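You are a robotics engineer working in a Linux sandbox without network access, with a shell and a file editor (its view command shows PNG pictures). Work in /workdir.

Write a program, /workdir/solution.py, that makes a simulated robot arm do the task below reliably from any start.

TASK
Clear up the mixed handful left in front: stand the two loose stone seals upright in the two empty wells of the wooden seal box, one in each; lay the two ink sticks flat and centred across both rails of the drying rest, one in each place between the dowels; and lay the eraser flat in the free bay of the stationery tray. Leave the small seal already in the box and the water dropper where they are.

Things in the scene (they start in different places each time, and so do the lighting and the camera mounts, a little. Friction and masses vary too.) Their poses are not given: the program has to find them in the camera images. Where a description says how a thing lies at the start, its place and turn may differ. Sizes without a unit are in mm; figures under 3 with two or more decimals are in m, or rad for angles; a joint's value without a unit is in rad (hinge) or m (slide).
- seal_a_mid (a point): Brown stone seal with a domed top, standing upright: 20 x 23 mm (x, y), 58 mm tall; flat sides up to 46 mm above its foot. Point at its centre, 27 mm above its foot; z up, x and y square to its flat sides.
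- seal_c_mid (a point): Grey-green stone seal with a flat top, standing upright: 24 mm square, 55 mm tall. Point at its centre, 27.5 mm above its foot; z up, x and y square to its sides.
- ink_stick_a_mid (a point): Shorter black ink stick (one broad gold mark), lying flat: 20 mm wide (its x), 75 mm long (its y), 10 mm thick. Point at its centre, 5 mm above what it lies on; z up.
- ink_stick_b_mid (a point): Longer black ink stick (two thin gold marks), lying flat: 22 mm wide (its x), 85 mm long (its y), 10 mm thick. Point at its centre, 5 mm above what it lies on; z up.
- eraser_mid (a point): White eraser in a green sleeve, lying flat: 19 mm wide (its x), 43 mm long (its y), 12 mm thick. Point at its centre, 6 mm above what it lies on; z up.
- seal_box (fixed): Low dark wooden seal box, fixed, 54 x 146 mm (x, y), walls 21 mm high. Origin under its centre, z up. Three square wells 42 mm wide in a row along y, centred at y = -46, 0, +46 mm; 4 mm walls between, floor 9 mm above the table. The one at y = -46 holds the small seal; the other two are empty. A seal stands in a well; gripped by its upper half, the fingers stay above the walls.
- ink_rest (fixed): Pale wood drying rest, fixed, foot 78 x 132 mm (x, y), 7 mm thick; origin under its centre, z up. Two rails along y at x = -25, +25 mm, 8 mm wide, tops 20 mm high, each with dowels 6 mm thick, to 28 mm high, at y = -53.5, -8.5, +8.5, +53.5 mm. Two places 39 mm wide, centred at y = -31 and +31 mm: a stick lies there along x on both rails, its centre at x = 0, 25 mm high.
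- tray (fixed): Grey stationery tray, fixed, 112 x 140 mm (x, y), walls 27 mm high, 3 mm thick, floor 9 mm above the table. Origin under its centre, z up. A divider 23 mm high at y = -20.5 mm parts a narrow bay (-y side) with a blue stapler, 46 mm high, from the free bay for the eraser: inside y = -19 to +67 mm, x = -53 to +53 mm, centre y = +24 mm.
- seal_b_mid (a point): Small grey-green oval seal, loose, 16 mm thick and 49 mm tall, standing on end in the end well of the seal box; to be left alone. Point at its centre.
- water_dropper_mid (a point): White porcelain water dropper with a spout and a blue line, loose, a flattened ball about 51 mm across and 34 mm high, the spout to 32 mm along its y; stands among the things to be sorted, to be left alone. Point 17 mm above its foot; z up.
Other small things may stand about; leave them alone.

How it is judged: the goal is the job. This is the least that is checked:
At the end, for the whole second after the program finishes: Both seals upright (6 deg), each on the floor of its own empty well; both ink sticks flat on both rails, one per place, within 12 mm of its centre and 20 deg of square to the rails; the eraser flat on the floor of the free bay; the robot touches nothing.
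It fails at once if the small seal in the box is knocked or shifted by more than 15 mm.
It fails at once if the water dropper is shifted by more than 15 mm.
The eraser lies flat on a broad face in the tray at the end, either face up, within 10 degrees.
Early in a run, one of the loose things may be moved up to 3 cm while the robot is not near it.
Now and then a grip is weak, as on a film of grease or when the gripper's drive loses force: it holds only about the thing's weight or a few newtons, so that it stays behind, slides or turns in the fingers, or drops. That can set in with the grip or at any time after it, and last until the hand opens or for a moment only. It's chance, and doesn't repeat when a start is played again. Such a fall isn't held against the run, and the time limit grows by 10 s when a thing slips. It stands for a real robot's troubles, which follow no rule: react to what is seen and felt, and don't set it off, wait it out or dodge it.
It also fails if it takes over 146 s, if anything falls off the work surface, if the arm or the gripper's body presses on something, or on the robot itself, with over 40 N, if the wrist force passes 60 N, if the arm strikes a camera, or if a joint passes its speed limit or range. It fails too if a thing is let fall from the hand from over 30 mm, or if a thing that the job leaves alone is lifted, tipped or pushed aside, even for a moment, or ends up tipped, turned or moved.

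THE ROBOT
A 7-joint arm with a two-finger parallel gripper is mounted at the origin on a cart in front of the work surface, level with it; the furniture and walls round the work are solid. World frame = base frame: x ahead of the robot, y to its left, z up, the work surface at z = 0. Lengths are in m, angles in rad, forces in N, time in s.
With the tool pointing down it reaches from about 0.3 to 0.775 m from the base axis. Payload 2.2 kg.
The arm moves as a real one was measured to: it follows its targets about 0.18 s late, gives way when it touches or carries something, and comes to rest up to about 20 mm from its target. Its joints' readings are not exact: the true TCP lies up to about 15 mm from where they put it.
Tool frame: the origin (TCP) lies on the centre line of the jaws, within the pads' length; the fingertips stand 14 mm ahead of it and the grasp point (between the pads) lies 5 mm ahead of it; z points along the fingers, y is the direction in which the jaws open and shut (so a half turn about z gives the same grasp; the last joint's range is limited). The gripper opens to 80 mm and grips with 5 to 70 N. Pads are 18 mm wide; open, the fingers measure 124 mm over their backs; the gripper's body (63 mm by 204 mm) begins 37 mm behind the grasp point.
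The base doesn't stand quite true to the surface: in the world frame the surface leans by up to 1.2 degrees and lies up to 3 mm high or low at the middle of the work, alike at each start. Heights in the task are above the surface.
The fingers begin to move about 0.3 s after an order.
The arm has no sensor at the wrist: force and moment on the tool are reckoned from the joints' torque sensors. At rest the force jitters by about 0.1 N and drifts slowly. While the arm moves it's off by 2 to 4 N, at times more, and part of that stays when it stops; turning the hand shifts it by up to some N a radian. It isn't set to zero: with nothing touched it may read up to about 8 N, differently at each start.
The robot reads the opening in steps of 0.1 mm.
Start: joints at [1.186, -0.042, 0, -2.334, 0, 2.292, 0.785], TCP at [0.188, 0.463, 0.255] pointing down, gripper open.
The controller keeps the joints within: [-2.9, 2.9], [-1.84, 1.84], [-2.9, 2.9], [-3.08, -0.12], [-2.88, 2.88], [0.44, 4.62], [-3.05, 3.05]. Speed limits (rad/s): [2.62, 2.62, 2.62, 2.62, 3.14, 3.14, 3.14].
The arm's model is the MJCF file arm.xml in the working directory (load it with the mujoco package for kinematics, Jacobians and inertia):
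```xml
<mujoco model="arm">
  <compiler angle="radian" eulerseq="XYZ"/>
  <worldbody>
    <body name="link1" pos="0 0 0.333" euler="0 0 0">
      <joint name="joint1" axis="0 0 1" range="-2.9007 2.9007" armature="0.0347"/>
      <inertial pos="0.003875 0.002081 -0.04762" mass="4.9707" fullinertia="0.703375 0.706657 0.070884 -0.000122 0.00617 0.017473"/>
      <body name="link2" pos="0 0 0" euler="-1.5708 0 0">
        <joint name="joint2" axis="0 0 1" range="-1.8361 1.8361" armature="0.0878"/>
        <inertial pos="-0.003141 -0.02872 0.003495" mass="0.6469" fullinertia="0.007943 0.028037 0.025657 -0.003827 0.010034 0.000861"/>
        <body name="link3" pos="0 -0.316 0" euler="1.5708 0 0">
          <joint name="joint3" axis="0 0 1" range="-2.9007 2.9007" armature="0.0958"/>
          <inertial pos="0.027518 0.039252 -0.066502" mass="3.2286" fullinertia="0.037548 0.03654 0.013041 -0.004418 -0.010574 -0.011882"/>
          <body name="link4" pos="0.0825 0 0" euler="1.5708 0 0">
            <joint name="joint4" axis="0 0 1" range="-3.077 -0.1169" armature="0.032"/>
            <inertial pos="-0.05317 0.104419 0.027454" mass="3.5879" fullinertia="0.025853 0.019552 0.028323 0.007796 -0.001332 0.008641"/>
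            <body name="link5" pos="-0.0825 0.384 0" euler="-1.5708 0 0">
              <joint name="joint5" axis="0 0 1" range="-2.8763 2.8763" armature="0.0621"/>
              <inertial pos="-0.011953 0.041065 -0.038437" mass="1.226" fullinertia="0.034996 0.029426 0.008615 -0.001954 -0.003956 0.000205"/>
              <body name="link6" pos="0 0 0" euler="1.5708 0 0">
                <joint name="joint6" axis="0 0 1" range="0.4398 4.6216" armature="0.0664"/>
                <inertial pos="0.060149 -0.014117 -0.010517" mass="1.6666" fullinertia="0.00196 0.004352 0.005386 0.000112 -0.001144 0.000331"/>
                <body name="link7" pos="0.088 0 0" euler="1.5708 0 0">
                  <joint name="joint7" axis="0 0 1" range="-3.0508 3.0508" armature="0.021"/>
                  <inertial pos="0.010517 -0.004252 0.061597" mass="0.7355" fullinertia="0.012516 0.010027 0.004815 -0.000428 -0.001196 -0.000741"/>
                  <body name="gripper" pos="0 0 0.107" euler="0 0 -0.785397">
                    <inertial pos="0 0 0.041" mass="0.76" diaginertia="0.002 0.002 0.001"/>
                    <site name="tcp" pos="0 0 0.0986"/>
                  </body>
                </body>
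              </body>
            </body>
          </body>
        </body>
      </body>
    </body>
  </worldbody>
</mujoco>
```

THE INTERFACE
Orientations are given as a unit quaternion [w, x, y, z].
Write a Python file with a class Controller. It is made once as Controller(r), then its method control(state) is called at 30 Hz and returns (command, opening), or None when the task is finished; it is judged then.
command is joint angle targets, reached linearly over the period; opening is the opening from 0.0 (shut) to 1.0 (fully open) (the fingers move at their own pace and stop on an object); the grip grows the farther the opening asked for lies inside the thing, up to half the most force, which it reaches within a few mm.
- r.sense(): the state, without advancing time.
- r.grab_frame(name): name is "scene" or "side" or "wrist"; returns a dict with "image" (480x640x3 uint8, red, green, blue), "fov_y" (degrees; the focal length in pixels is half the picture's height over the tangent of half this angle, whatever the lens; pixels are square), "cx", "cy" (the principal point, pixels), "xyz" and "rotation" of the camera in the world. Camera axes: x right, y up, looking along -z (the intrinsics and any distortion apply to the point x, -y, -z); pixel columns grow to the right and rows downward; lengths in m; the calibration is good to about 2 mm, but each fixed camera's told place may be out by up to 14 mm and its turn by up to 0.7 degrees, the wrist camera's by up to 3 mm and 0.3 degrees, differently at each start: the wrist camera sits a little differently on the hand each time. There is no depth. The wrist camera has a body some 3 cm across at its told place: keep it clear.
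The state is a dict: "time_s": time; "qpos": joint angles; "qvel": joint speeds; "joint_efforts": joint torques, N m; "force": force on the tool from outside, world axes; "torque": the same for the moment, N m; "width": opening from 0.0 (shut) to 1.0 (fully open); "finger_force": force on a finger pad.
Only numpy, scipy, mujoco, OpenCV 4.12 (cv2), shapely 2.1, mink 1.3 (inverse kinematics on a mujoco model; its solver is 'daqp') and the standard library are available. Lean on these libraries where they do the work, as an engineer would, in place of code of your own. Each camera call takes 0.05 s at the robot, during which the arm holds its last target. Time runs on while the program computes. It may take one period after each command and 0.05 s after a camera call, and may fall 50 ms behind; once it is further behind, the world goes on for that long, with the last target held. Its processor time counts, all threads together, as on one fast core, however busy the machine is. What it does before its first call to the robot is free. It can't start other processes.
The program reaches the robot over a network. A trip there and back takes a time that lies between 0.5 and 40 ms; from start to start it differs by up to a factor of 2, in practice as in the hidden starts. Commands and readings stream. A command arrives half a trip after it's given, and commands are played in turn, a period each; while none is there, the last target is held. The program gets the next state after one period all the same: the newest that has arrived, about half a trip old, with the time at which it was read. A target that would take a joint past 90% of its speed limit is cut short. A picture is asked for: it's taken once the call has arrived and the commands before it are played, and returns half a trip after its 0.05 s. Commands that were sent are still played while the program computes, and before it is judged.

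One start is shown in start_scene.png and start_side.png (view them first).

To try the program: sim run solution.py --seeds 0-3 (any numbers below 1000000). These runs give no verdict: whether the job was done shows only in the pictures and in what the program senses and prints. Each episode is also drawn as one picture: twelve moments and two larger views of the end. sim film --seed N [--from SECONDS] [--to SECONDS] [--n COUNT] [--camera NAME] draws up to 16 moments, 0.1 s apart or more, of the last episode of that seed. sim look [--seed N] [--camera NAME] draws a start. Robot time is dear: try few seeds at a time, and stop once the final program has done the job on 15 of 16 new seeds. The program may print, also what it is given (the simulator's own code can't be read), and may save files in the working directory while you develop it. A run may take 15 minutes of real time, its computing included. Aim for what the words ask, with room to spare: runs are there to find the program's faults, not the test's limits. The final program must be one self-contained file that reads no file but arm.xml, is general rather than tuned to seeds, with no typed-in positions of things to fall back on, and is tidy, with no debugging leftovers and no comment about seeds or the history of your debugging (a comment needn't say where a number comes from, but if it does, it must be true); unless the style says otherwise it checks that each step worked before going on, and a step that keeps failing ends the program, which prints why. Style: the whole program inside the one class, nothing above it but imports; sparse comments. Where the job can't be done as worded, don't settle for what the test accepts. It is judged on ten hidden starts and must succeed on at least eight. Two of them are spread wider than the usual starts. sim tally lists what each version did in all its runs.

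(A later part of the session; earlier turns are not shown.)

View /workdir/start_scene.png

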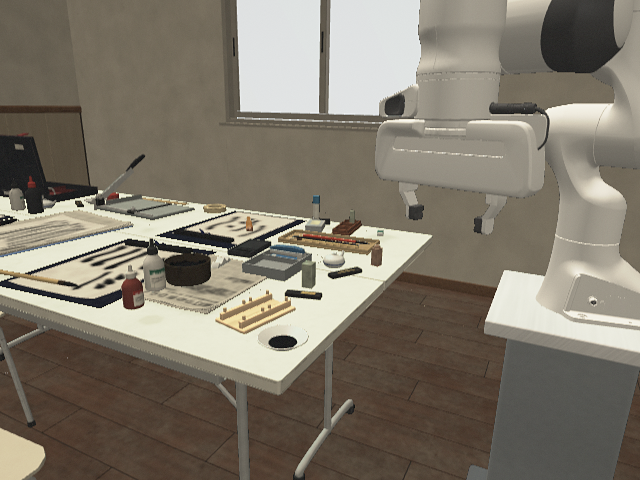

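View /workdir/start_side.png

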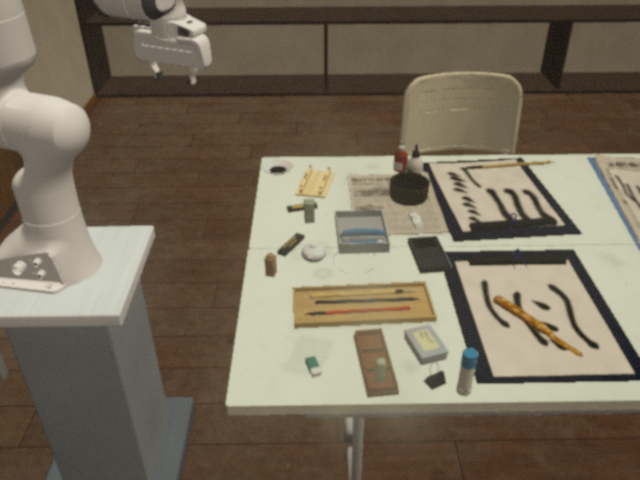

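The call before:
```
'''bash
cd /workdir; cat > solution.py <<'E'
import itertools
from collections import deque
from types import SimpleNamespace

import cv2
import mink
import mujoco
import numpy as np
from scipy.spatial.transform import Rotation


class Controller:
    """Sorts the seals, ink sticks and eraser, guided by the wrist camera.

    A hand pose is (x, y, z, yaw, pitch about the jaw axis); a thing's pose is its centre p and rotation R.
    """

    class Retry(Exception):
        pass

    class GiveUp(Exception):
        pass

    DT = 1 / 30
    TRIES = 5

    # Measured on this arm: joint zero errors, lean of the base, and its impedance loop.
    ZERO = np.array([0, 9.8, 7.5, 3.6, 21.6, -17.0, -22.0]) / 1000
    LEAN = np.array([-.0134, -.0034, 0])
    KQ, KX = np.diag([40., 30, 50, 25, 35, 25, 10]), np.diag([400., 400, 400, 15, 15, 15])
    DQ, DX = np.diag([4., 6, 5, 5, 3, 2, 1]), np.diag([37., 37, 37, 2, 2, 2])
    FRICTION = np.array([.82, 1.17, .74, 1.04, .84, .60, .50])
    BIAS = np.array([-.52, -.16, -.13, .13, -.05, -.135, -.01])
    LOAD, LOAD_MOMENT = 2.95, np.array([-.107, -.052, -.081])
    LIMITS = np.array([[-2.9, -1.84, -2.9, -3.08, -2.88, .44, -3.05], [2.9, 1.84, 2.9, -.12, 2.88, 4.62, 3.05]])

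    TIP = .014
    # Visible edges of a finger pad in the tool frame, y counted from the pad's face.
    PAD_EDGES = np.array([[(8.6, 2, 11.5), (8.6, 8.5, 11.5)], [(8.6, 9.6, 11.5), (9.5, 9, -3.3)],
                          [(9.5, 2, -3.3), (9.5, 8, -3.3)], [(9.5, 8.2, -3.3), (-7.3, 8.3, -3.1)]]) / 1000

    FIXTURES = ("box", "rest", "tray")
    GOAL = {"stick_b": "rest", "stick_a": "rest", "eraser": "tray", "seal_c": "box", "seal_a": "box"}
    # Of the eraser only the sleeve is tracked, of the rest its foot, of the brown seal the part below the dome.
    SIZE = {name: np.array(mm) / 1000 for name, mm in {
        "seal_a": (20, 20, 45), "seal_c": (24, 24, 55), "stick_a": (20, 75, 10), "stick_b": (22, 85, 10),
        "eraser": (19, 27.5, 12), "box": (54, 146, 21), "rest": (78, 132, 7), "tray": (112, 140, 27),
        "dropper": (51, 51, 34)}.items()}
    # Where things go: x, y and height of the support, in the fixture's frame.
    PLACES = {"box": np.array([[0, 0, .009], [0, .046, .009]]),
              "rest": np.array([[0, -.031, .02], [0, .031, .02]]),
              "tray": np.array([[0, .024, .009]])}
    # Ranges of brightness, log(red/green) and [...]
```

View /workdir/m.png

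```text
d/s2.pkl t 3.67 [0.2 0.4 1. ] box 0.89/-2.4 rest 0.94/-1.2 tray 0.77/-1.5 stick_b 0.97/-2.7 stick_a 0.69/-6.2 eraser 0.59/-2.9 seal_c 0.97/-4.3 seal_a 0.88/-4.7 dropper 1.00/-1.0
d/s3.pkl t 3.79 [-1.6  0.  -1.4] box 0.95/-2.2 rest 0.88/-1.9 tray 0.69/-7.2 stick_b 0.97/-3.8 stick_a 0.53/-4.3 eraser 0.65/-6.4 seal_c 0.84/-2.6 seal_a 0.91/-5.2 dropper 1.00/-1.0
d/s4.pkl t 3.74 [ 0.4 -0.2  2. ] box 0.94/-2.3 rest 0.90/-0.5 tray 0.88/-5.6 stick_b 0.95/-4.0 stick_a 0.93/-3.5 eraser 0.77/-2.3 seal_c 0.98/-2.8 seal_a 0.95/-4.2 dropper 1.00/-1.0
d/s5.pkl t 4.22 [-0.2  0.6 -2.4] box 0.91/-1.1 rest 0.86/-1.5 tray 0.93/-7.3 stick_b 0.85/-4.6 stick_a 0.68/-3.5 eraser 0.57/-3.0 seal_c 1.00/-6.8 seal_a 0.48/-2.1 dropper 0.98/-1.0
d/s6.pkl t 3.74 [0.4 1.6 0.6] box 0.96/-1.8 rest 0.85/-3.1 tray 0.95/-6.3 stick_b 0.61/-3.3 stick_a 0.65/-3.5 eraser 0.42/-8.6 seal_c 0.99/-8.5 seal_a 0.98/-3.4 dropper 1.00/-1.0
```

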